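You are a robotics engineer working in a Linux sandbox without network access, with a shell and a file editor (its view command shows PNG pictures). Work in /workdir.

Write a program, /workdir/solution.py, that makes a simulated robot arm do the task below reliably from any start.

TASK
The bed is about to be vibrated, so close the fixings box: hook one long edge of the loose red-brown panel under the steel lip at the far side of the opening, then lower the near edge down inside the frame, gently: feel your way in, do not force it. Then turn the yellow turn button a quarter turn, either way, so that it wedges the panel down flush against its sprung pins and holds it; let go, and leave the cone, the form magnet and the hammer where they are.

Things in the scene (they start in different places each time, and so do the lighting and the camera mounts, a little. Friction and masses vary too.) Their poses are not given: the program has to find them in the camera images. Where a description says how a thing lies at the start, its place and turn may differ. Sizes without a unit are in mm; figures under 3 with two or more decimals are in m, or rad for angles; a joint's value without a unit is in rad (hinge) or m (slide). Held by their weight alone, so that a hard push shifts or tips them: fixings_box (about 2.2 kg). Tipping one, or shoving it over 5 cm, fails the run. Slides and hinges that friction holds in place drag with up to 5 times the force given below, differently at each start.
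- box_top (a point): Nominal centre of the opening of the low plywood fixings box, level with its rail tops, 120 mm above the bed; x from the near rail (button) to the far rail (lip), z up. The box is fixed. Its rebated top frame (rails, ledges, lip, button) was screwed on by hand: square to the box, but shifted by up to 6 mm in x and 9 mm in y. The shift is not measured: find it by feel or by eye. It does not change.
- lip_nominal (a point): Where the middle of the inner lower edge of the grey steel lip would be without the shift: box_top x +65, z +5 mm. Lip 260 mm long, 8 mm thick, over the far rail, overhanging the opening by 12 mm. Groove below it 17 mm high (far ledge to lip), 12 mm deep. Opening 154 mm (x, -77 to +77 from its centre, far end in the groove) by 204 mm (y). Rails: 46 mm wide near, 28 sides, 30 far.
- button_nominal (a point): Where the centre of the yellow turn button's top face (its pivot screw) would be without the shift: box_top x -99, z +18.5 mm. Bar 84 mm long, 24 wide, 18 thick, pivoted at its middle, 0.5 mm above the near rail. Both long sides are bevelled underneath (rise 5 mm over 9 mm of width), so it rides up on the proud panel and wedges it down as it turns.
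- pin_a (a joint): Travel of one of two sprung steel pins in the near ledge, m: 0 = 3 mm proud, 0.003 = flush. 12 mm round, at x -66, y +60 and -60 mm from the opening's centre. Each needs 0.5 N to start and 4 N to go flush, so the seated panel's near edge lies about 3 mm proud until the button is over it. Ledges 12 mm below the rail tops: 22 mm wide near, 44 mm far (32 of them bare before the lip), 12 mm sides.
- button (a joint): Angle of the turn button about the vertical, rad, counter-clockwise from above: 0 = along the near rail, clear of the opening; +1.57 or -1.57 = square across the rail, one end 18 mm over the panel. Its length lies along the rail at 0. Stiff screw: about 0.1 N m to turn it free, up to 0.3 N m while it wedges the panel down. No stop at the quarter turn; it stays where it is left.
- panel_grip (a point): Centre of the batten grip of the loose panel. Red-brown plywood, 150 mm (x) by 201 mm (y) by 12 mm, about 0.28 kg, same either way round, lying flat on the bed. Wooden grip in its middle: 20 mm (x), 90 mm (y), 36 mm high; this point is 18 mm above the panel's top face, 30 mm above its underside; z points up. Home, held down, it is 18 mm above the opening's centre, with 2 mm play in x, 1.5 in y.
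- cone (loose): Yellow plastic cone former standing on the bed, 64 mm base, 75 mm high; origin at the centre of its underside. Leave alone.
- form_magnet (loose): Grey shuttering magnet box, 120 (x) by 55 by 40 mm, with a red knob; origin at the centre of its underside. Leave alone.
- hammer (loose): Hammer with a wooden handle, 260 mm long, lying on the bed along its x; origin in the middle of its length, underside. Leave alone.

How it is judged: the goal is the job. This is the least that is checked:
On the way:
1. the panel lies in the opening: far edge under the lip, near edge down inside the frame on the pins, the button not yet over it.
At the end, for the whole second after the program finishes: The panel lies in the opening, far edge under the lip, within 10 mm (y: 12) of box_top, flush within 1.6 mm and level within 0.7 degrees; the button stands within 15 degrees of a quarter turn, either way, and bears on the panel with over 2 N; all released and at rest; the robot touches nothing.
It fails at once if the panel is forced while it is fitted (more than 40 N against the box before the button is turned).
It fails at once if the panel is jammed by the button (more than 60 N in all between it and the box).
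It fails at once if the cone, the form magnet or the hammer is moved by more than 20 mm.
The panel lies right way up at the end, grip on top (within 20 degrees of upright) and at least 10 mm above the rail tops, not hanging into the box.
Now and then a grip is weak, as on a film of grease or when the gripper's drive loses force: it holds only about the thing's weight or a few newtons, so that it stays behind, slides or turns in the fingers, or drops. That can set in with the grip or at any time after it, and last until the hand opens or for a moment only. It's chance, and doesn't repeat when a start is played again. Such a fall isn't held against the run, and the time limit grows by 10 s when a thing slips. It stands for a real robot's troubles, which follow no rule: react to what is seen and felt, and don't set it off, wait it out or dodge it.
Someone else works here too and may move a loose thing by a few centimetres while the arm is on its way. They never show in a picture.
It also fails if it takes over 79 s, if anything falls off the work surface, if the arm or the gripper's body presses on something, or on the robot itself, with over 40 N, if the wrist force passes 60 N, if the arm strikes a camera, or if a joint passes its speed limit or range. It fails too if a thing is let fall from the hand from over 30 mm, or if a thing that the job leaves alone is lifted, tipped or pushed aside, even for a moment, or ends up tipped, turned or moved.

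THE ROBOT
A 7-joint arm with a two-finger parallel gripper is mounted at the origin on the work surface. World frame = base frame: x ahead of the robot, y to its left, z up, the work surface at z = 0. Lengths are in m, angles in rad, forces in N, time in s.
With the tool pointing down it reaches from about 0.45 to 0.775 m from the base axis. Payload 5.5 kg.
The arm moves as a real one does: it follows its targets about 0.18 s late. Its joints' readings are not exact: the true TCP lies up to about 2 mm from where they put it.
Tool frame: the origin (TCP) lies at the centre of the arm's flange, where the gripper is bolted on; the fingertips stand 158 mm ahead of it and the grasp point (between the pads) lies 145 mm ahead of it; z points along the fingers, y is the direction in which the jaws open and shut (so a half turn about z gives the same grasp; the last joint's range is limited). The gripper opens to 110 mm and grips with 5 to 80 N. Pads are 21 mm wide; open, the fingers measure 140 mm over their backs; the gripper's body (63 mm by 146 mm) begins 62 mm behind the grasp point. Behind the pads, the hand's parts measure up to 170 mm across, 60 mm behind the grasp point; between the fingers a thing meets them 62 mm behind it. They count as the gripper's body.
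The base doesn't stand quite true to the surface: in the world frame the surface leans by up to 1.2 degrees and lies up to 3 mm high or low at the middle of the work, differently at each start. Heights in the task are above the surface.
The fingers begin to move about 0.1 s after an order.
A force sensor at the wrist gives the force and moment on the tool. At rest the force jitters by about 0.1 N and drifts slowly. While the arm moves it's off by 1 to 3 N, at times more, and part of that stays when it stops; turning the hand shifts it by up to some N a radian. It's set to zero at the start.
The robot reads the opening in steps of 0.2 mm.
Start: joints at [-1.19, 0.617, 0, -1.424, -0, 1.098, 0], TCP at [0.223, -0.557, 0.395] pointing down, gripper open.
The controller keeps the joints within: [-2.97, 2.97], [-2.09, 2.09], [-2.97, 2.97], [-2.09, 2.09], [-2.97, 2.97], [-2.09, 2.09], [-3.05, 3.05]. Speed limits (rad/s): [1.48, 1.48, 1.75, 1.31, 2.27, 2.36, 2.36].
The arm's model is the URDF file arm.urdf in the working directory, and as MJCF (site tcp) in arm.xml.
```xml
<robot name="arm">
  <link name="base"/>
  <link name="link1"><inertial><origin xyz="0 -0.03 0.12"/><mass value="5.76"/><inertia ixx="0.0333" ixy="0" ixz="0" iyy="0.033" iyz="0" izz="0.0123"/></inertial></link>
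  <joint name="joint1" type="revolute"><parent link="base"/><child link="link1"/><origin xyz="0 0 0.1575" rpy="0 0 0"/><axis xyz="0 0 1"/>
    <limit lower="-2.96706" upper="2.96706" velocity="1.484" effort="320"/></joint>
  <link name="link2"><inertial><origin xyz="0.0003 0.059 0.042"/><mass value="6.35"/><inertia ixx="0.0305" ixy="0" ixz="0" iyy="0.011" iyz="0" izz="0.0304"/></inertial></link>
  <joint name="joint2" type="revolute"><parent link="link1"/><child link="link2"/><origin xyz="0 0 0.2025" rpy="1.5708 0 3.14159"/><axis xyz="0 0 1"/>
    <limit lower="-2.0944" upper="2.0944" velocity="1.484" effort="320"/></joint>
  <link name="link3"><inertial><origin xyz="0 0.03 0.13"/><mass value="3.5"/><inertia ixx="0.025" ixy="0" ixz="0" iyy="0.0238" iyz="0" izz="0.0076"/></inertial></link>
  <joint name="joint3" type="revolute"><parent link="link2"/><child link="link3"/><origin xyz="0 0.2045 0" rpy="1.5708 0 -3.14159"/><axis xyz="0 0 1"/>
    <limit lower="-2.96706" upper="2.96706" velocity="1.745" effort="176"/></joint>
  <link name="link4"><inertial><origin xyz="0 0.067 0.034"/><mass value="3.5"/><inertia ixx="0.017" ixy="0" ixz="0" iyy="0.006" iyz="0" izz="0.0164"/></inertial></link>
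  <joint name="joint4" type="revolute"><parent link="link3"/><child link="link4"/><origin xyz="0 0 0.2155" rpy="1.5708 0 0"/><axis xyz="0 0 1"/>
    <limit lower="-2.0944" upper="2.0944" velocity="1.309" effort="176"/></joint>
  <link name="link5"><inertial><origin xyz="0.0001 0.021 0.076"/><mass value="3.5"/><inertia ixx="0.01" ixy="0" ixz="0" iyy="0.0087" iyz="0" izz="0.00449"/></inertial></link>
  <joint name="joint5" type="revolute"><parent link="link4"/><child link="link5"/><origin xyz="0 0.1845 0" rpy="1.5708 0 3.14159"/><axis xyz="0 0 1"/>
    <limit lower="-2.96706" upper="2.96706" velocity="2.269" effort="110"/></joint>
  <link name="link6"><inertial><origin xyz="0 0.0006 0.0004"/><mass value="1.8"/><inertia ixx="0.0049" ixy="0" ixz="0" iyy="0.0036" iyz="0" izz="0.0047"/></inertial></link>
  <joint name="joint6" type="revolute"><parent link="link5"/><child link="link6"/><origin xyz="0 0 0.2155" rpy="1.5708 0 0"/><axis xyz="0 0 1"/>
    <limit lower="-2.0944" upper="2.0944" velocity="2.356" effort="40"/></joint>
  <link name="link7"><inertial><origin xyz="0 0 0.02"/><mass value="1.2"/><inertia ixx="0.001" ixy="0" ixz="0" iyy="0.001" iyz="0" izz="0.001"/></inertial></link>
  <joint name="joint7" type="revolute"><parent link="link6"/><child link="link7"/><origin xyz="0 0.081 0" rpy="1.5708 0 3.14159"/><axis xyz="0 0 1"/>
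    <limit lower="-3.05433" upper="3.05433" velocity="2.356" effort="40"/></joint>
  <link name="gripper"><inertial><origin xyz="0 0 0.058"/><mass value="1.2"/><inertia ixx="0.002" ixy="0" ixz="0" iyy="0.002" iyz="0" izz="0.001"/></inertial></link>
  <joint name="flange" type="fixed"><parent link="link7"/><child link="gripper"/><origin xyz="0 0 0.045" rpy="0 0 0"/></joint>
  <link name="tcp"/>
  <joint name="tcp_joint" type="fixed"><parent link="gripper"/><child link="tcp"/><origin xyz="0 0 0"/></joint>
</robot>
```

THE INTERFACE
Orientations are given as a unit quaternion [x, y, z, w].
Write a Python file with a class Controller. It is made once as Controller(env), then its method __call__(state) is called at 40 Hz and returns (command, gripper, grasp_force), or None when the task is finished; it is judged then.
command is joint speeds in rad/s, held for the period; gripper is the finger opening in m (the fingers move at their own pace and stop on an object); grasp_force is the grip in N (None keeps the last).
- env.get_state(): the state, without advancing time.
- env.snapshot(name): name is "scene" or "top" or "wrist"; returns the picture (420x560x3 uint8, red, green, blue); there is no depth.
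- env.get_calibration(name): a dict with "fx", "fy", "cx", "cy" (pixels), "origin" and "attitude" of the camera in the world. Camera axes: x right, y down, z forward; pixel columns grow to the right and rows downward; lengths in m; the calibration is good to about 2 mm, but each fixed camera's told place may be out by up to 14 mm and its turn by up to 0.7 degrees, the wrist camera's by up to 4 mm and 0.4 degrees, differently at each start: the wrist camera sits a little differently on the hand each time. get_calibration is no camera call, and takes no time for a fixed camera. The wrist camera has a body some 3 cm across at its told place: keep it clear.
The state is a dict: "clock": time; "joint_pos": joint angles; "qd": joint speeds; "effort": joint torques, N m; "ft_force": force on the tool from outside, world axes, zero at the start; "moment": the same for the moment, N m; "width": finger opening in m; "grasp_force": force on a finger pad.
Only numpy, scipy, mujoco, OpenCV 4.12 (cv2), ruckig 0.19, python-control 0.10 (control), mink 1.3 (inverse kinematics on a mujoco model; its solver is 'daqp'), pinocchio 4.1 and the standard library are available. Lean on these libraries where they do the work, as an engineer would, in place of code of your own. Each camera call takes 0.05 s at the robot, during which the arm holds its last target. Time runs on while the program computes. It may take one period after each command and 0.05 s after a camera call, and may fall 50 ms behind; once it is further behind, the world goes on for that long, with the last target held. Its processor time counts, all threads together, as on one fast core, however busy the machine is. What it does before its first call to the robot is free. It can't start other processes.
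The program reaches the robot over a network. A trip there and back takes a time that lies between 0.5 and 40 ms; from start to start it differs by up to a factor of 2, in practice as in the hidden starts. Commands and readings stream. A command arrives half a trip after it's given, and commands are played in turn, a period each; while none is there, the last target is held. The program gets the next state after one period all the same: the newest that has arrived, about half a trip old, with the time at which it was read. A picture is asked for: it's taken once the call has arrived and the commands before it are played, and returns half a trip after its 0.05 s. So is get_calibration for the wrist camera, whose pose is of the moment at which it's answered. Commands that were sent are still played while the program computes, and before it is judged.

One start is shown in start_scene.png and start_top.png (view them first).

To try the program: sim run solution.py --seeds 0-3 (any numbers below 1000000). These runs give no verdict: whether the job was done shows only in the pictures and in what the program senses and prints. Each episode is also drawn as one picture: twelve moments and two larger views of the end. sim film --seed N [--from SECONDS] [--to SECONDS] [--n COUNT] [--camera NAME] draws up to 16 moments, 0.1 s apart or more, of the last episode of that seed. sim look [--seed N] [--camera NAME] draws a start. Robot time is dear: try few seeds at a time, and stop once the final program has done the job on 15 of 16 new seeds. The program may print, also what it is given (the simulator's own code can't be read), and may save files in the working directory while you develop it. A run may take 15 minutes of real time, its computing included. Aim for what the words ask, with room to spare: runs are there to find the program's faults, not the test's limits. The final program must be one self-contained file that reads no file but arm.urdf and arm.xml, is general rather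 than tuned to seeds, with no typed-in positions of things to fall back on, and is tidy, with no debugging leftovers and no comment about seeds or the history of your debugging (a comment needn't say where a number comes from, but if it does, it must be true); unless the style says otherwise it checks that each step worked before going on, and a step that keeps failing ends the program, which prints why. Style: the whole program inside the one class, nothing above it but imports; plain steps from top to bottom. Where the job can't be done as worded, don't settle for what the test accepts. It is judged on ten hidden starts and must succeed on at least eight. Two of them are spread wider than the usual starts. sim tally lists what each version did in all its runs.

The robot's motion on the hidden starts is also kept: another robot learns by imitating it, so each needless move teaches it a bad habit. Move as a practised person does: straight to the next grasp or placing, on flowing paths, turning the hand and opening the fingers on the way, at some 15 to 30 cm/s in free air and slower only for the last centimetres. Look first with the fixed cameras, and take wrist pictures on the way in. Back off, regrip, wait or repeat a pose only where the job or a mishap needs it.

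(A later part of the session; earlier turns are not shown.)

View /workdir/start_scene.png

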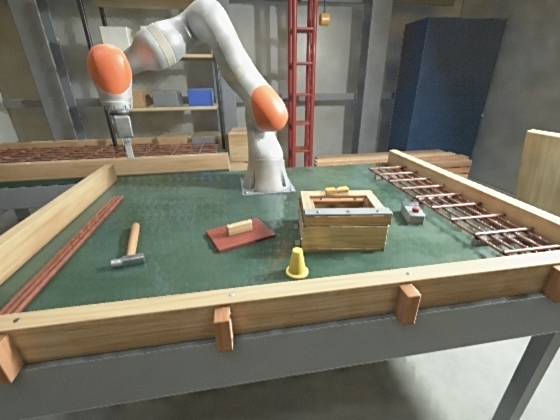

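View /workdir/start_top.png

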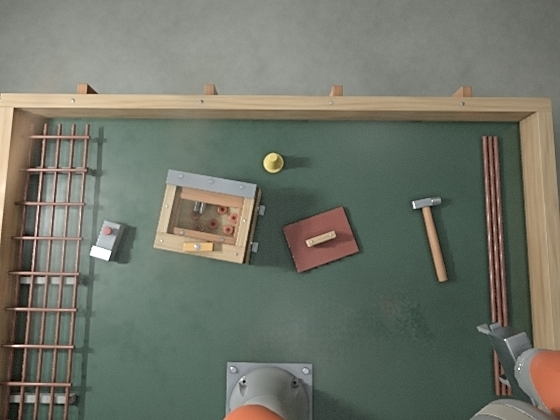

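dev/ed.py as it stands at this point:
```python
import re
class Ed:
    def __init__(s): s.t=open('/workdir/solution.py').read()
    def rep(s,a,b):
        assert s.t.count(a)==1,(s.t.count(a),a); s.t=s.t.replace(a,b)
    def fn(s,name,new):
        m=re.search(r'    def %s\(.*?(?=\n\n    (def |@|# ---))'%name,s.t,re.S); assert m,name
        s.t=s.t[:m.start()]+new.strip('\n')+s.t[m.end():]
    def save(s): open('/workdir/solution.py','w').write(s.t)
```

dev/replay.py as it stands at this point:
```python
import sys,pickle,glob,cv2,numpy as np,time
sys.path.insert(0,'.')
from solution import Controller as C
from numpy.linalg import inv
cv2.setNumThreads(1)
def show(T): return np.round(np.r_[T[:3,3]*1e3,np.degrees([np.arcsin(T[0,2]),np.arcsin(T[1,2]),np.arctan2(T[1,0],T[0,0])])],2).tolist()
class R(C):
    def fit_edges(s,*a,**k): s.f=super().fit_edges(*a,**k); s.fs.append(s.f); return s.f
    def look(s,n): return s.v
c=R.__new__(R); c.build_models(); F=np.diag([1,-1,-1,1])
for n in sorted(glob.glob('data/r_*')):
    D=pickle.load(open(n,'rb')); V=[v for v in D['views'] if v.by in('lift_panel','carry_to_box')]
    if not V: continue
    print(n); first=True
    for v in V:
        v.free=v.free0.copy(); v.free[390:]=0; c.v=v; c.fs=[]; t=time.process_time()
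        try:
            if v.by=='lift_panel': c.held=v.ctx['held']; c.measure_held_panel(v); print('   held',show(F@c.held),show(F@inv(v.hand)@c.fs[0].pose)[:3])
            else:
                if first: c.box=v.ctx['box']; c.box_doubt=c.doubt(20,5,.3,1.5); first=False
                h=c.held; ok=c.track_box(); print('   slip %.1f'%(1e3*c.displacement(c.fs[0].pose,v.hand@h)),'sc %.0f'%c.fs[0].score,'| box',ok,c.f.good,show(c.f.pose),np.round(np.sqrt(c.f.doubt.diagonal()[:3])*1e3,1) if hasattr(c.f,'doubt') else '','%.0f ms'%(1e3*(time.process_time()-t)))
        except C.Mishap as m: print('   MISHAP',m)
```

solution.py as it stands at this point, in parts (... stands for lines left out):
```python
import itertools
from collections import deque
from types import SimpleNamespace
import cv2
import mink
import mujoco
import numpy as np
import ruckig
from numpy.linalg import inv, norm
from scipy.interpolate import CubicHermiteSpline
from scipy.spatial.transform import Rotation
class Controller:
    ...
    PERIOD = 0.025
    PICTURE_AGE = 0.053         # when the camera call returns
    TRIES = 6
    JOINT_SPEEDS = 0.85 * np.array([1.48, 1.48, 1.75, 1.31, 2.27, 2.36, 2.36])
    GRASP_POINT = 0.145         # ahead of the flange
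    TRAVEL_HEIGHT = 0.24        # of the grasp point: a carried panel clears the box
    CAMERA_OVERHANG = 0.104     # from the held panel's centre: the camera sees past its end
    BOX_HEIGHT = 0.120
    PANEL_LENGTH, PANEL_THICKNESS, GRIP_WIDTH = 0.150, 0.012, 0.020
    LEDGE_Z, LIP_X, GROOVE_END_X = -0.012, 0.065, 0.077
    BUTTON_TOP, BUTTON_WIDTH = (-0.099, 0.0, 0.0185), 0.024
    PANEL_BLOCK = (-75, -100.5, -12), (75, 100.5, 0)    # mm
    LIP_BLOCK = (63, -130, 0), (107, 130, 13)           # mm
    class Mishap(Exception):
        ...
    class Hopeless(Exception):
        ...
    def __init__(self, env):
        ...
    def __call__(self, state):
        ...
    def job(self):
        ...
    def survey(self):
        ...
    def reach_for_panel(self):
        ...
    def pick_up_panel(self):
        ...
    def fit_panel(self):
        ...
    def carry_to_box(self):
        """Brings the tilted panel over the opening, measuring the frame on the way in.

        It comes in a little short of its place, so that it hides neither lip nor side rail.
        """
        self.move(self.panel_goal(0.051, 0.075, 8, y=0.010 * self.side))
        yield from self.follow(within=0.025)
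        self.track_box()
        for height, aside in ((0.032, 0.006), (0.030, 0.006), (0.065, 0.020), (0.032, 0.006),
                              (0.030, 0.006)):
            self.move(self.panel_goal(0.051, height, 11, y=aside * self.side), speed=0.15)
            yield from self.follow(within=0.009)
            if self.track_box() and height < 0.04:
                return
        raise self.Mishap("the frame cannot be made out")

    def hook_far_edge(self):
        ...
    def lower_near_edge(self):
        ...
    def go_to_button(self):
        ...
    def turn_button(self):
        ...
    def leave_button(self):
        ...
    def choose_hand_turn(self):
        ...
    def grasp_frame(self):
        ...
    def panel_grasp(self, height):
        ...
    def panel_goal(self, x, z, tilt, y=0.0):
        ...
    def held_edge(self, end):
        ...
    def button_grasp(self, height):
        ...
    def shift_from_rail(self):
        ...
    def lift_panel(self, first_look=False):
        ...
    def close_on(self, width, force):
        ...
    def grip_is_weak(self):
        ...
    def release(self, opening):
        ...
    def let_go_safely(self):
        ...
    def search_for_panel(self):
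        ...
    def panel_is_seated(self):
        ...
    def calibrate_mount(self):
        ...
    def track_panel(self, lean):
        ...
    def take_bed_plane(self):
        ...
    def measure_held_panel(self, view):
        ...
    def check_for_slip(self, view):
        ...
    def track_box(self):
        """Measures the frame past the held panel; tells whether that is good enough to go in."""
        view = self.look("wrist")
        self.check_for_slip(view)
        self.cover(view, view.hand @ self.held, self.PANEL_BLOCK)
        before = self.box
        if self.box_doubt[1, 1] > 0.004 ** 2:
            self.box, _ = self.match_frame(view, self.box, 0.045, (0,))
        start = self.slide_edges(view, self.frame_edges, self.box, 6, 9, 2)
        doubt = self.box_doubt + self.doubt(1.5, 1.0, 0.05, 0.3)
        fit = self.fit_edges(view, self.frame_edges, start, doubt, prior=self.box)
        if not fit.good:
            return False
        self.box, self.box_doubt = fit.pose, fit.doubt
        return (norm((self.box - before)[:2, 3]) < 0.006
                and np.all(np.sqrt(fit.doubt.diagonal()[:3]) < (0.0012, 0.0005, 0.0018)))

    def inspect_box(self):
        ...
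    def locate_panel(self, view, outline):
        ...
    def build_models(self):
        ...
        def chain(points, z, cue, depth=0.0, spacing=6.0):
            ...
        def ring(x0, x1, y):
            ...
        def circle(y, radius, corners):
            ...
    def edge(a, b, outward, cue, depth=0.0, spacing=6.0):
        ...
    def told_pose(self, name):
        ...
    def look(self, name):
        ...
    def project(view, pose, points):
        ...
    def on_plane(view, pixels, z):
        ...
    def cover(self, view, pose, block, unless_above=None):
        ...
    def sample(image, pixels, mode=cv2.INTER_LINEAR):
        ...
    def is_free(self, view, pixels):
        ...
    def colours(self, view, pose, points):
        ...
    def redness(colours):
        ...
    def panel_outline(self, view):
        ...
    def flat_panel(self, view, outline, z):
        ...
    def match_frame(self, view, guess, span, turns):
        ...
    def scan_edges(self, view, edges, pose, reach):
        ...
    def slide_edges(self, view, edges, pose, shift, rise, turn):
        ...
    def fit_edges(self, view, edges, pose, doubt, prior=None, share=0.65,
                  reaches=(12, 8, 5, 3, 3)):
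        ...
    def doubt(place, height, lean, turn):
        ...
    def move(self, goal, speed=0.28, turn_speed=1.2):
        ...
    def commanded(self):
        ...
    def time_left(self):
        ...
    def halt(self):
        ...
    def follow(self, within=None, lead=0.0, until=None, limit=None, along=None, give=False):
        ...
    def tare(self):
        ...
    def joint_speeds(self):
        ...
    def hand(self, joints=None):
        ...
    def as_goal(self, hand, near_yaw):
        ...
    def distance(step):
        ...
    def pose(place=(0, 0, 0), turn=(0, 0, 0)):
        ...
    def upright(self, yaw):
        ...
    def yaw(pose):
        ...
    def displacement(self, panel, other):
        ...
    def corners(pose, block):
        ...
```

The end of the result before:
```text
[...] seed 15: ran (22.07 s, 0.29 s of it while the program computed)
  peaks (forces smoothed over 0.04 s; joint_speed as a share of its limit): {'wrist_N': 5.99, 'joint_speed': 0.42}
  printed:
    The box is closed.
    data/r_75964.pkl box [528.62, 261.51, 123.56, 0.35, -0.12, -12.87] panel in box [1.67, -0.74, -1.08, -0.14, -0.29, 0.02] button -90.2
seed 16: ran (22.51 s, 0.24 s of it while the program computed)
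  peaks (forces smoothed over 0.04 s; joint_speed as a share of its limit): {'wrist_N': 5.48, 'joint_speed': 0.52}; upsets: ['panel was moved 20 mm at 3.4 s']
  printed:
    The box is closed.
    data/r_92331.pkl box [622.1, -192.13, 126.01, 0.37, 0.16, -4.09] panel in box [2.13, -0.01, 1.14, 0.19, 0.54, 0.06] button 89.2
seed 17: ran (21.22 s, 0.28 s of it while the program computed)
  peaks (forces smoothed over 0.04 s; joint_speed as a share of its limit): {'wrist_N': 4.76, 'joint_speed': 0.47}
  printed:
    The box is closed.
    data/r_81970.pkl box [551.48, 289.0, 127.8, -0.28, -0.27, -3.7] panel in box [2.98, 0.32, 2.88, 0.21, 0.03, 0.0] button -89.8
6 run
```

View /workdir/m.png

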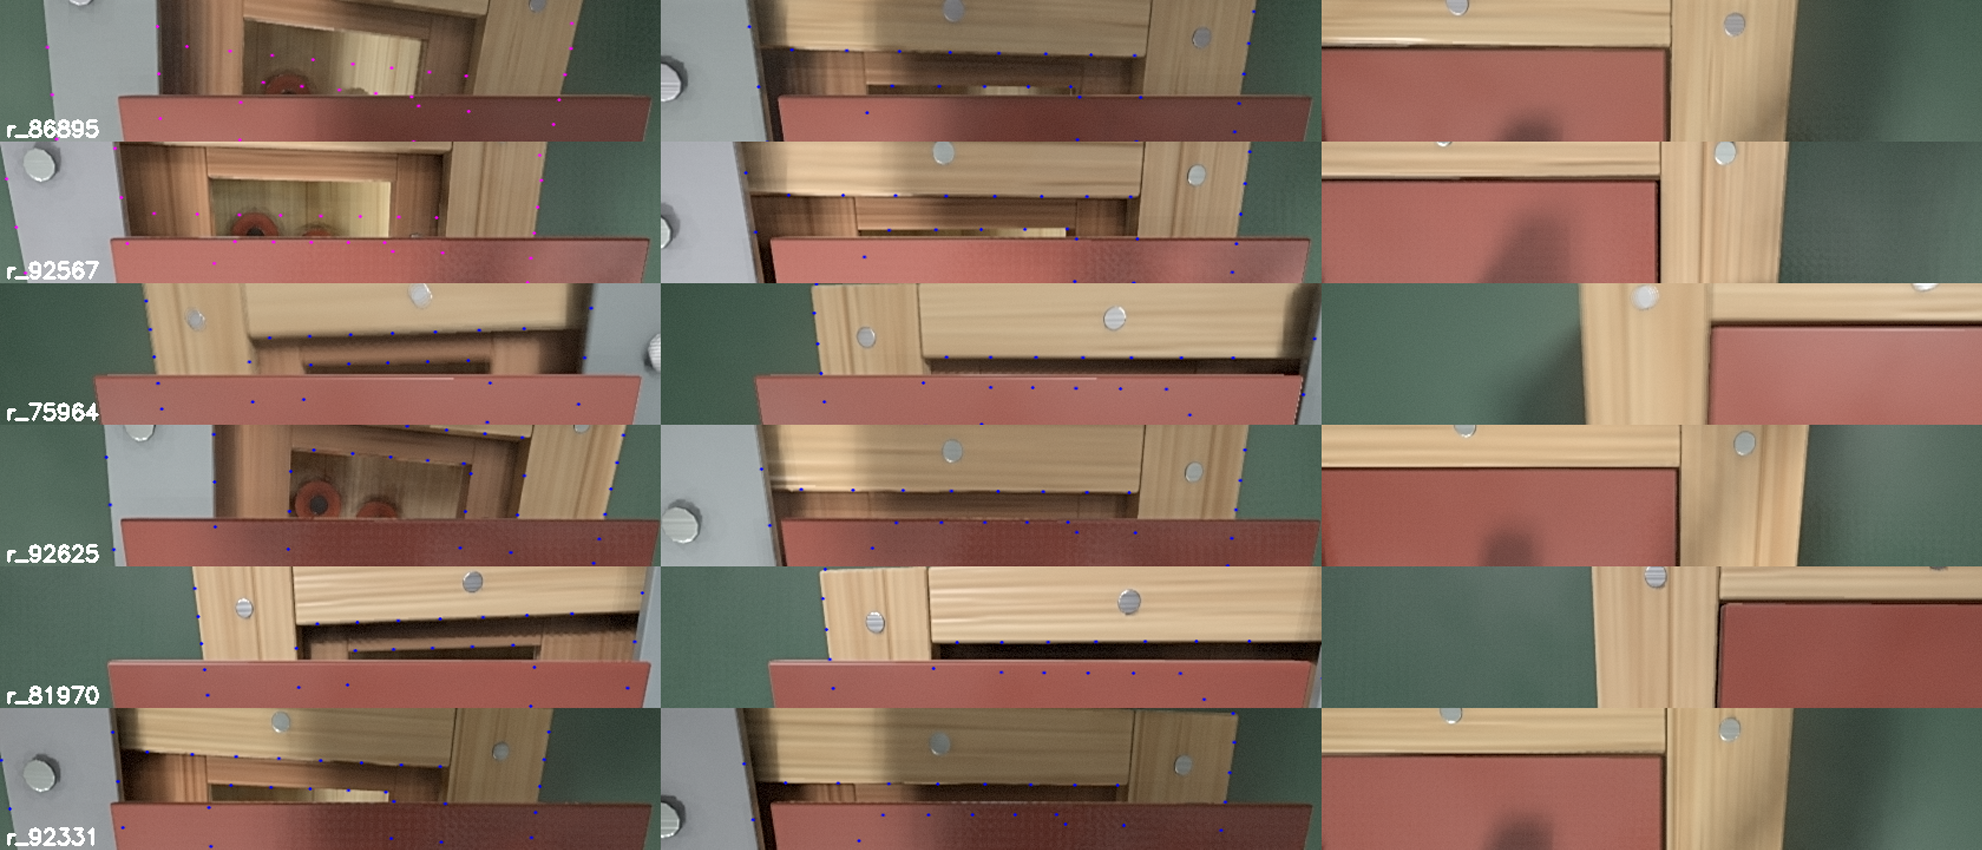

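```bash
cd /workdir; python -c "
import pickle
for e in pickle.load(open('data/r_92625.pkl','rb'))['ev'][:30]: print(e)"; python dev/plot.py data/r_92625.pkl 3 27 2>/dev/null; cat > dev/e6.py <<'E'
from ed import Ed
e=Ed()
e.rep('''        before = self.box
        if self.box_doubt[1, 1] > 0.004 ** 2:
            self.box, _ = self.match_frame(view, self.box, 0.045, (0,))
        start = self.slide_edges(view, self.frame_edges, self.box, 6, 9, 2)
        doubt = self.box_doubt + self.doubt(1.5, 1.0, 0.05, 0.3)
        fit = self.fit_edges(view, self.frame_edges, start, doubt, prior=self.box)
        if not fit.good:
            return False
''','''        before, guesses = self.box, [self.box]
        if self.box_doubt[1, 1] > 0.004 ** 2:
            match, _ = self.match_frame(view, self.box, 0.045, (0,))
            x, y, _ = (inv(self.box) @ match)[:3, 3]
            guesses = [self.box @ self.pose((x, side, 0)) for side in (y, -0.021, -0.007, 0.007, 0.021)]
        doubt = self.box_doubt + self.doubt(1.5, 1.0, 0.05, 0.3)
        fits = []
        for guess in guesses:
            start = self.slide_edges(view, self.frame_edges, guess, 6, 9, 2)
            fits.append(self.fit_edges(view, self.frame_edges, start, doubt, prior=guess))
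        fit = max(fits, key=lambda fit: fit.good and fit.score)
        if not fit.good:
            return False
''')
e.rep("y=0.010 * self.side))\n        yield from self.follow(within=0.025)","y=0.004 * self.side))\n        yield from self.follow(within=0.02)")
e.save()
E
(cd dev; python e6.py); OMP_NUM_THREADS=1 python dev/replay.py | grep -v held | cut -c1-140
```

View /workdir/m.png

View /workdir/m2.png

```text
0.08   fit pads [-83.49, 5.62, -125.32, 0.02, -0.03, 0.05] True sd [0.47, 0.59, 0.43] score 19.2  
0.15 reach_for_panel
4.06   fit panel_edges [687.55, 99.76, 12.03, 0.34, 0.13, 47.73] True sd [0.31, 0.34, 0.81] score 24.8  
4.80   fit panel_edges [687.13, 100.61, 12.47, 0.35, 0.12, 47.86] True sd [0.32, 0.22, 0.58] score 11.2  
5.70 pick_up_panel
6.03 lift_panel
6.52   fit panel_edges [686.65, 99.89, 19.24, -2.66, 2.15, 47.93] True sd [1.19, 0.18, 0.54] score 11.5 held [19.0, 0.6, -20.87, 3.63, 0.55, -89.93] 
6.52 let_go_safely
8.29 reach_for_panel
8.89   fit panel_edges [686.83, 100.24, 11.68, 0.37, 0.1, 48.07] True sd [0.3, 0.19, 0.49] score 8.6  
9.82 pick_up_panel
10.14 lift_panel
10.63   fit panel_edges [686.44, 100.01, 21.77, 0.49, -0.07, 48.02] True sd [1.3, 0.19, 0.55] score 11.1 held [19.33, 0.19, -17.57, -0.17, 0.08, -90.05] 
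10.88 carry_to_box
12.33   fit slip_marks [556.02, -73.04, 218.63, 7.8, -0.65, -2.21] True sd [0.11, 0.37, 0.36] score 12.4 held [19.28, 0.21, -17.55, -0.14, 0.07, -90.05] 
12.33   fit frame_edges [550.15, -110.32, 121.1, 0.4, 0.09, -6.13] True sd [0.43, 0.51, 0.77] score 10.0  
13.12   fit slip_marks [531.69, -99.26, 185.97, 10.85, -0.94, -6.14] True sd [0.11, 0.37, 0.34] score 13.0 held [19.23, 0.19, -17.53, -0.09, 0.07, -90.05] 
13.12   fit frame_edges [551.73, -109.69, 121.54, 0.42, 0.07, -6.17] True sd [0.26, 0.22, 0.77] score 14.1  
13.12 hook_far_edge
15.40   halt far [58.95, -13.53, 25.31] F [-1.39  0.4   3.31  0.08  0.14  0.02]
16.75   halt far [76.65, -11.35, 19.91] F [-3.07  0.03  0.71  0.05  0.68  0.14]
16.75 lower_near_edge
18.45   halt far [75.1, -11.82, -9.56] F [-1.29  0.4   2.27  0.15  0.75  0.01]
18.68 go_to_button
20.07   fit button_edges [453.64, -97.89, 139.56, 0.42, 0.07, 5.91] True sd [0.22, 0.38, 0.49] score 8.3  inbox [-98.36, 1.17, 18.43, -0.0, 0.0, 12.08]
20.07   fit sunk_panel_edges [549.73, -110.68, 121.51, 0.79, 0.18, -6.16] True sd [0.23, 0.37, 3.0] score 11.5  inbox [-1.96, -2.35, 1.06, 0.35, 0.15, 0.01]
20.07 turn_button
23.52 leave_button
24.74   fit button_edges [453.52, -98.23, 139.58, 0.42, 0.07, 82.67] True sd [0.19, 0.41, 0.49] score 9.9  inbox [-99.0, -0.33, 18.35, -0.0, 0.0, 88.85]
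24.74   fit sunk_panel_edges [555.28, -108.9, 123.36, 0.99, 0.06, -6.12] True sd [0.34, 1.24, 0.58] score 9.8  inbox [3.43, 0.36, 2.86, 0.56, 0.06, 0.05]
data/r_1385.pkl
   slip 0.2 sc 16 | box False True [488.14, 285.99, 121.06, 0.15, -0.44, -11.56] [ 1.8 18.7  5.1] 30 ms
   slip 0.2 sc 14 | box True True [483.6, 264.46, 121.95, 0.19, -0.44, -11.55] [0.3 0.2 0.6] 8 ms
data/r_15392.pkl
   slip 0.4 sc 14 | box False True [512.24, -298.48, 113.92, -0.68, 0.29, 2.37] [0.4 0.3 0.8] 33 ms
   slip 0.5 sc 11 | box False True [512.39, -298.46, 114.35, -0.65, 0.3, 2.37] [0.4 0.7 0.8] 6 ms
data/r_18160.pkl
   slip 0.8 sc 14 | box True True [550.67, 298.11, 121.88, 0.85, 0.19, -2.65] [0.4 3.5 1. ] 27 ms
   slip 0.8 sc 13 | box True True [549.63, 282.76, 124.12, 0.87, 0.16, -3.29] [0.7 0.2 0.9] 6 ms
data/r_27704.pkl
   slip 0.2 sc 10 | box False False [551.61, -136.41, 121.22, 0.09, 0.68, 8.33] [0.6 0.6 0.9] 29 ms
   slip 0.6 sc 9 | box True True [553.08, -148.34, 121.3, 0.11, 0.68, 8.5] [0.5 0.4 0.8] 6 ms
data/r_30593.pkl
   slip 0.6 sc 14 | box False False [466.46, 327.5, 113.22, -0.44, 0.65, -12.05] [0.6 1.1 1. ] 21 ms
   slip 0.6 sc 13 | box True True [465.02, 315.14, 113.75, -0.46, 0.64, -13.12] [0.3 0.2 0.8] 6 ms
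data/r_36583.pkl
   slip 0.7 sc 17 | box False True [626.34, 155.57, 120.5, 0.47, -0.41, -11.26] [ 0.4 19.1  1. ] 25 ms
   slip 0.7 sc 17 | box True True [622.95, 138.67, 120.56, 0.45, -0.29, -11.53] [0.6 0.2 0.9] 6 ms
data/r_50027.pkl
   slip 0.6 sc 16 | box True True [521.68, 125.18, 123.13, 0.91, -0.22, -9.66] [0.4 1.6 0.9] 26 ms
   slip 0.5 sc 16 | box True True [519.51, 109.55, 123.29, 0.92, -0.19, -9.79] [0.6 0.3 0.9] 5 ms
data/r_70015.pkl
   slip 1.1 sc 12 | box False False [555.53, -246.92, 122.97, 0.83, 0.71, 12.89] [2.4 1.8 4.9] 19 ms
   slip 1.3 sc 12 | box False False [557.82, -253.01, 121.64, 0.83, 0.72, 12.74] [0.7 1.2 1.6] 22 ms
   slip 1.3 sc 12 | box True True [561.07, -264.85, 121.8, 0.88, 0.69, 12.89] [0.6 0.4 0.8] 5 ms
data/r_7304.pkl
   slip 1.1 sc 14 | box False False [533.02, -253.89, 114.1, -0.33, -0.96, -6.18] [1.8 0.3 4. ] 17 ms
   slip 1.0 sc 14 | box False False [529.78, -281.59, 114.15, -0.33, -0.95, -6.2]  2 ms
   slip 1.0 sc 14 | box False False [529.78, -281.59, 114.15, -0.33, -0.95, -6.2]  2 ms
data/r_75964.pkl
   slip 0.9 sc 13 | box False True [535.09, 294.2, 122.33, 0.38, -0.2, -12.61] [ 0.4 14.3  0.8] 24 ms
   slip 1.1 sc 9 | box True True [528.5, 261.09, 122.48, 0.35, -0.12, -12.87] [0.5 0.2 0.8] 5 ms
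data/r_81970.pkl
   slip 0.8 sc 17 | box False True [553.23, 327.98, 124.29, -0.32, -0.33, -3.73] [1.2 3.1 0.9] 22 ms
   slip 0.4 sc 14 | box True True [551.96, 288.83, 126.86, -0.28, -0.27, -3.7] [0.4 0.2 0.8] 6 ms
data/r_8631.pkl
   slip 0.8 sc 14 | box False True [583.2, 164.33, 119.16, 0.19, 0.48, 8.47] [0.4 1.8 0.9] 25 ms
   slip 0.8 sc 15 | box True True [584.44, 157.43, 120.01, 0.24, 0.43, 8.41] [0.5 0.2 0.8] 5 ms
data/r_86895.pkl
   slip 0.7 sc 11 | box False False [537.56, -102.34, 120.74, -0.21, 0.36, 11.0] [0.9 0.9 1. ] 27 ms
   slip 0.5 sc 10 | box True True [544.75, -137.81, 121.26, -0.2, 0.44, 10.73] [0.5 0.3 0.6] 6 ms
   slip 0.5 sc 11 | box True True [543.21, -137.69, 120.03, -0.25, 0.41, 10.8] [0.2 0.2 0.7] 6 ms
data/r_92331.pkl
   slip 0.8 sc 10 | box False True [621.11, -191.78, 125.07, 0.3, 0.1, -3.78] [0.5 0.2 0.7] 28 ms
   slip 0.7 sc 11 | box True True [620.09, -192.27, 123.93, 0.22, 0.12, -3.99] [0.3 0.2 0.7] 6 ms
data/r_92567.pkl
   slip 0.6 sc 13 | box True False [516.04, -262.19, 122.86, -0.67, 0.55, -8.95] [0.6 0.8 0.8] 28 ms
   slip 0.4 sc 11 | box True True [511.64, -289.87, 123.78, -0.64, 0.56, -8.74] [0.4 0.2 0.6] 6 ms
   slip 0.4 sc 17 | box True True [510.03, -290.21, 122.29, -0.69, 0.52, -8.87] [0.3 0.2 0.7] 7 ms
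data/r_92625.pkl
   slip 0.1 sc 12 | box False False [553.77, -77.52, 120.81, 0.43, 0.09, -6.16] [0.6 0.7 0.9] 28 ms
   slip 0.2 sc 13 | box True True [551.71, -109.68, 121.55, 0.42, 0.07, -6.17] [0.3 0.2 0.8] 6 ms
data/r_93043.pkl
   slip 1.0 sc 16 | box False True [525.91, -264.7, 118.7, -0.44, 0.21, -7.93] [0.5 0.3 0.9] 22 ms
   slip 1.3 sc 13 | box False False [526.03, -265.22, 118.76, -0.42, 0.19, -7.9] [0.6 0.9 0.9] 4 ms
   slip 0.9 sc 14 | box False True [526.25, -265.21, 118.77, -0.42, 0.19, -7.82] [0.4 0.7 0.8] 5 ms
   slip 0.9 sc 14 | box False True [526.28, -265.68, 118.84, -0.41, 0.18, -7.75] [0.3 0.8 0.8] 6 ms
```

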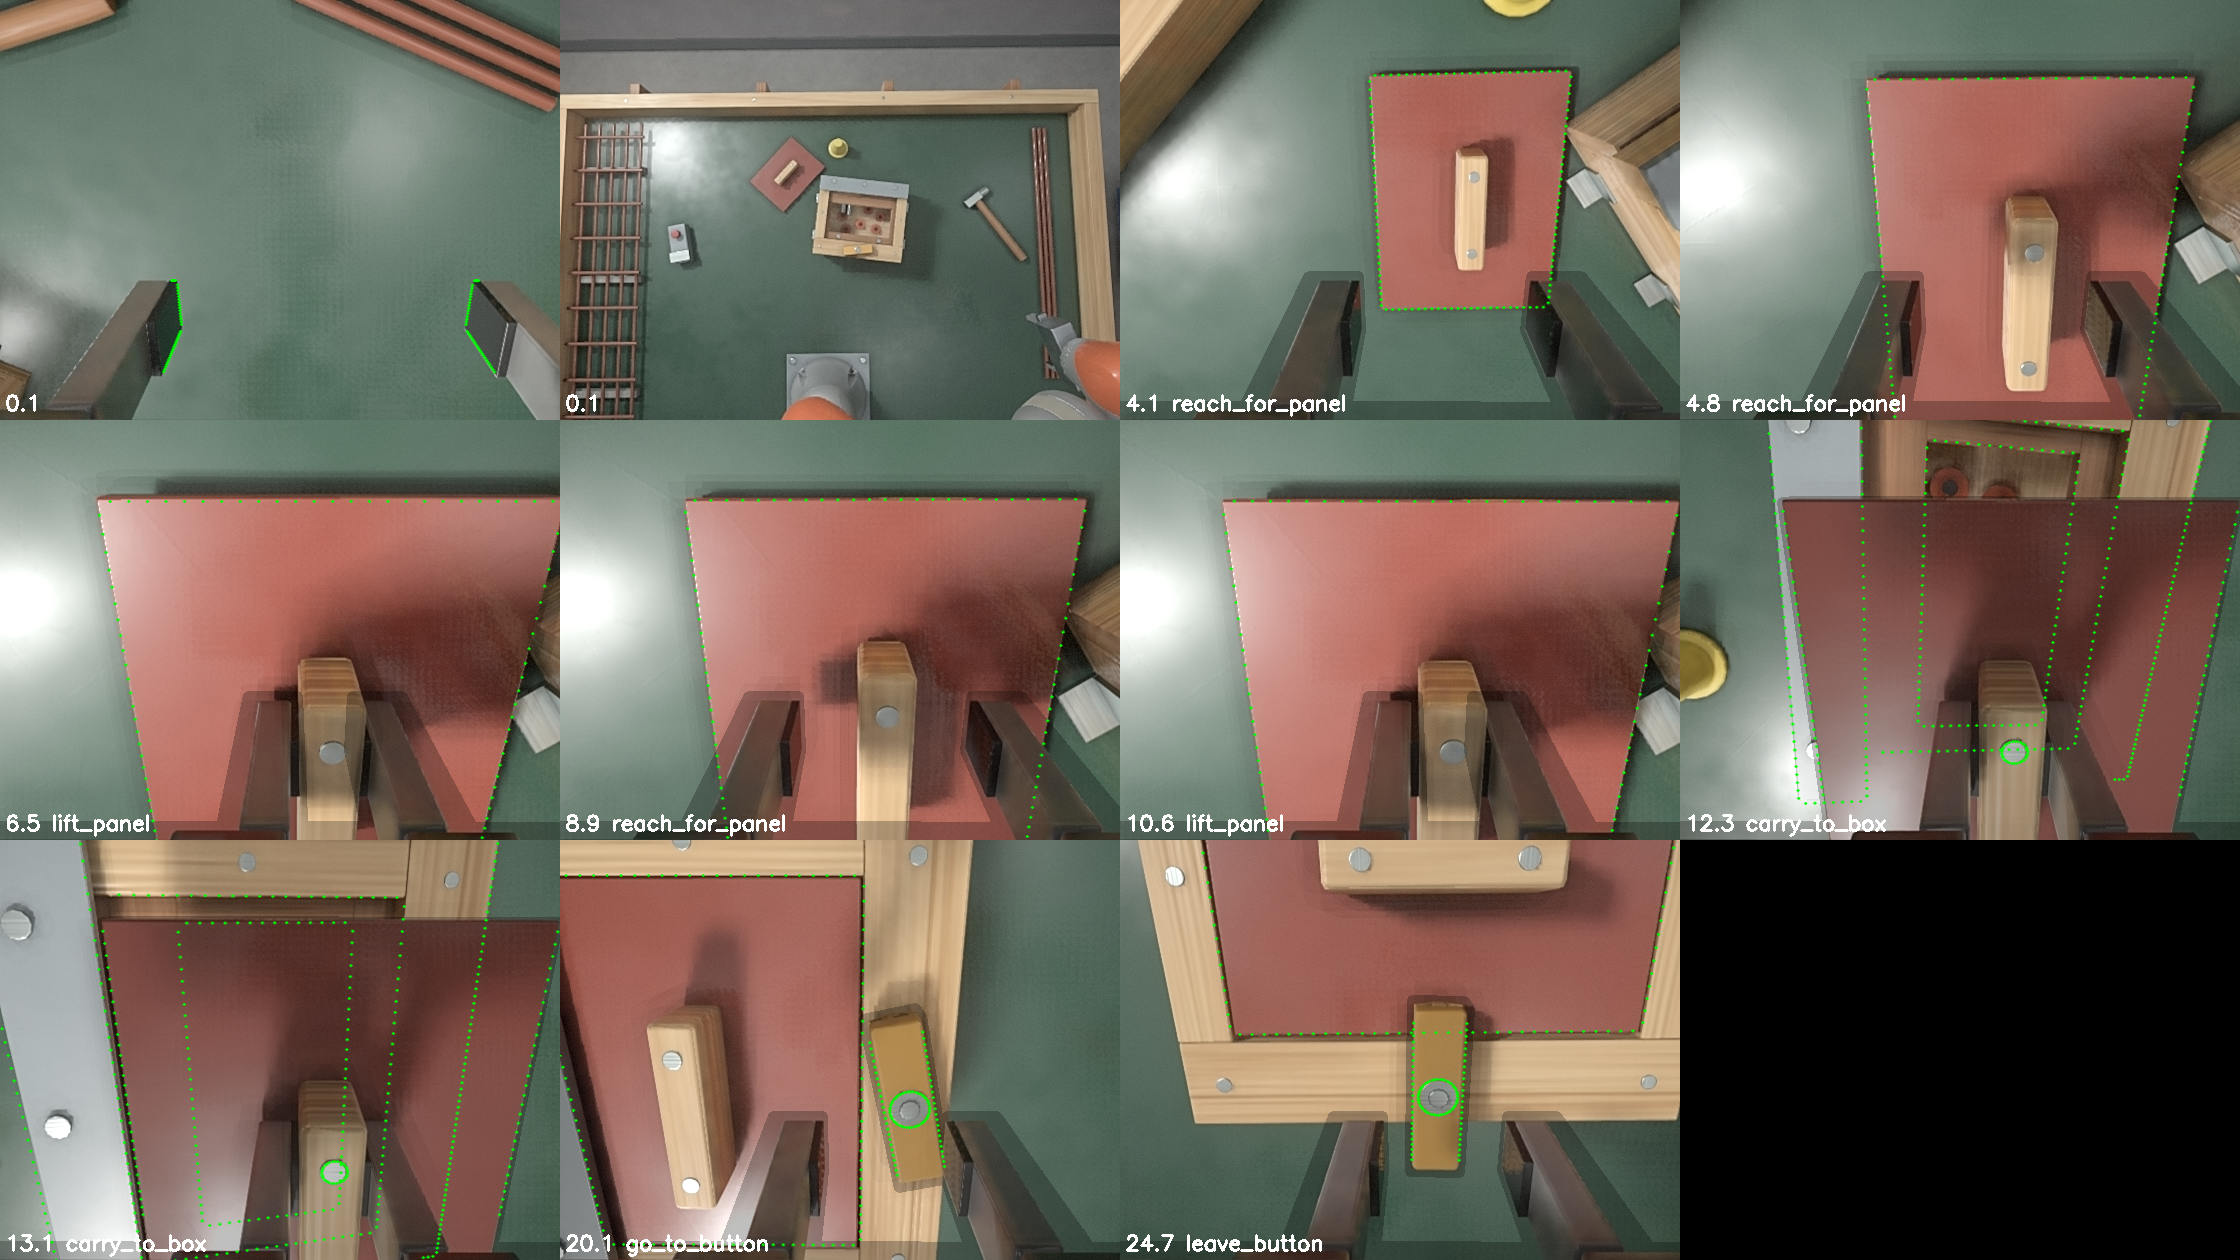

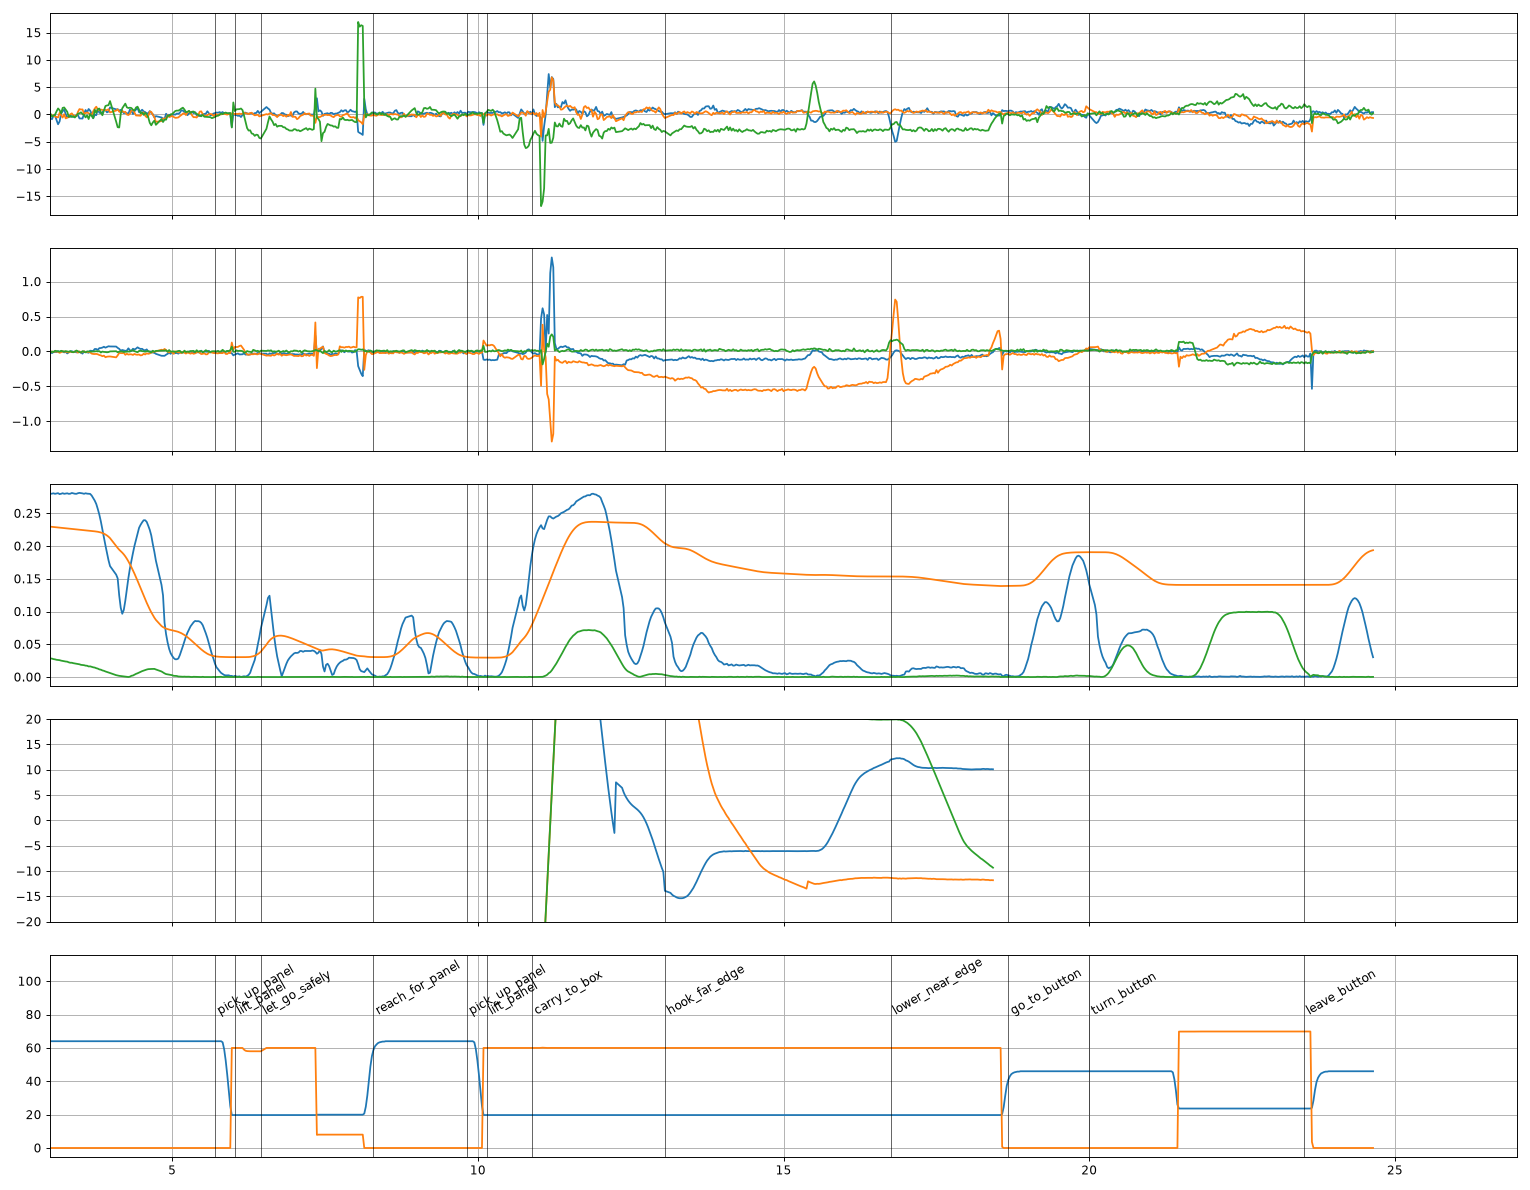

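```bash
cd /workdir; cat > dev/t_reg.py <<'E'
import sys,pickle,glob,cv2,numpy as np
sys.path.insert(0,'.')
from solution import Controller as C
from numpy.linalg import inv
c=C.__new__(C); c.build_models(); rows=[]
for n in sorted(glob.glob('data/r_*')):
    D=pickle.load(open(n,'rb')); V=[v for v in D['views'] if v.by=='carry_to_box']
    if not V: continue
    truth=[f for k,E,f in V[-1].fits if k=='frame_edges'][-1].pose
    v=V[0]; m,s=c.match_frame(v,v.ctx['box'],.045,(0,))
    print(n,np.round((inv(truth)@v.ctx['box'])[:3,3]*1e3),np.round((inv(truth)@m)[:2,3]*1e3))
    im=v.image[:90]; l=np.log(im+8.); g=lambda x:np.dstack([x.clip(0,255)]*3).astype('u1')
    rows.append(np.hstack([im[...,::-1],g(128+c.redness(im)*400),g((l[...,0]-l[...,2])*300)]))
cv2.imwrite('m.png',np.vstack(rows))
E
python dev/t_reg.py
```

View /workdir/m.png

```text
data/r_1385.pkl [12.  1. -1.] [ 6. -2.]
data/r_15392.pkl [  2. -15.   5.] [2. 0.]
data/r_18160.pkl [-4. -3. -2.] [ 5. -3.]
data/r_27704.pkl [16. -1.  0.] [ 4. -1.]
data/r_30593.pkl [-12.  -5.  -2.] [9. 1.]
data/r_36583.pkl [-6. -4.  3.] [ 6. -1.]
data/r_50027.pkl [ 1. -1. -1.] [ 7. -1.]
data/r_70015.pkl [-5. 25.  2.] [ 7. -2.]
data/r_7304.pkl [-3.  4.  1.] [9. 3.]
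data/r_75964.pkl [-2. 13. -8.] [7. 1.]
data/r_81970.pkl [-14.  15.  -6.] [ 4. -0.]
data/r_8631.pkl [ 6. -9. -2.] [ 6. -0.]
data/r_86895.pkl [ 0.  8. -2.] [ 6. 23.]
data/r_92331.pkl [ -6. -15.  -5.] [6. 3.]
data/r_92567.pkl [1. 7. 1.] [ 7. 25.]
data/r_92625.pkl [15. 13. -1.] [3. 1.]
data/r_93043.pkl [ 4. -5.  7.] [ 1. -2.]
```

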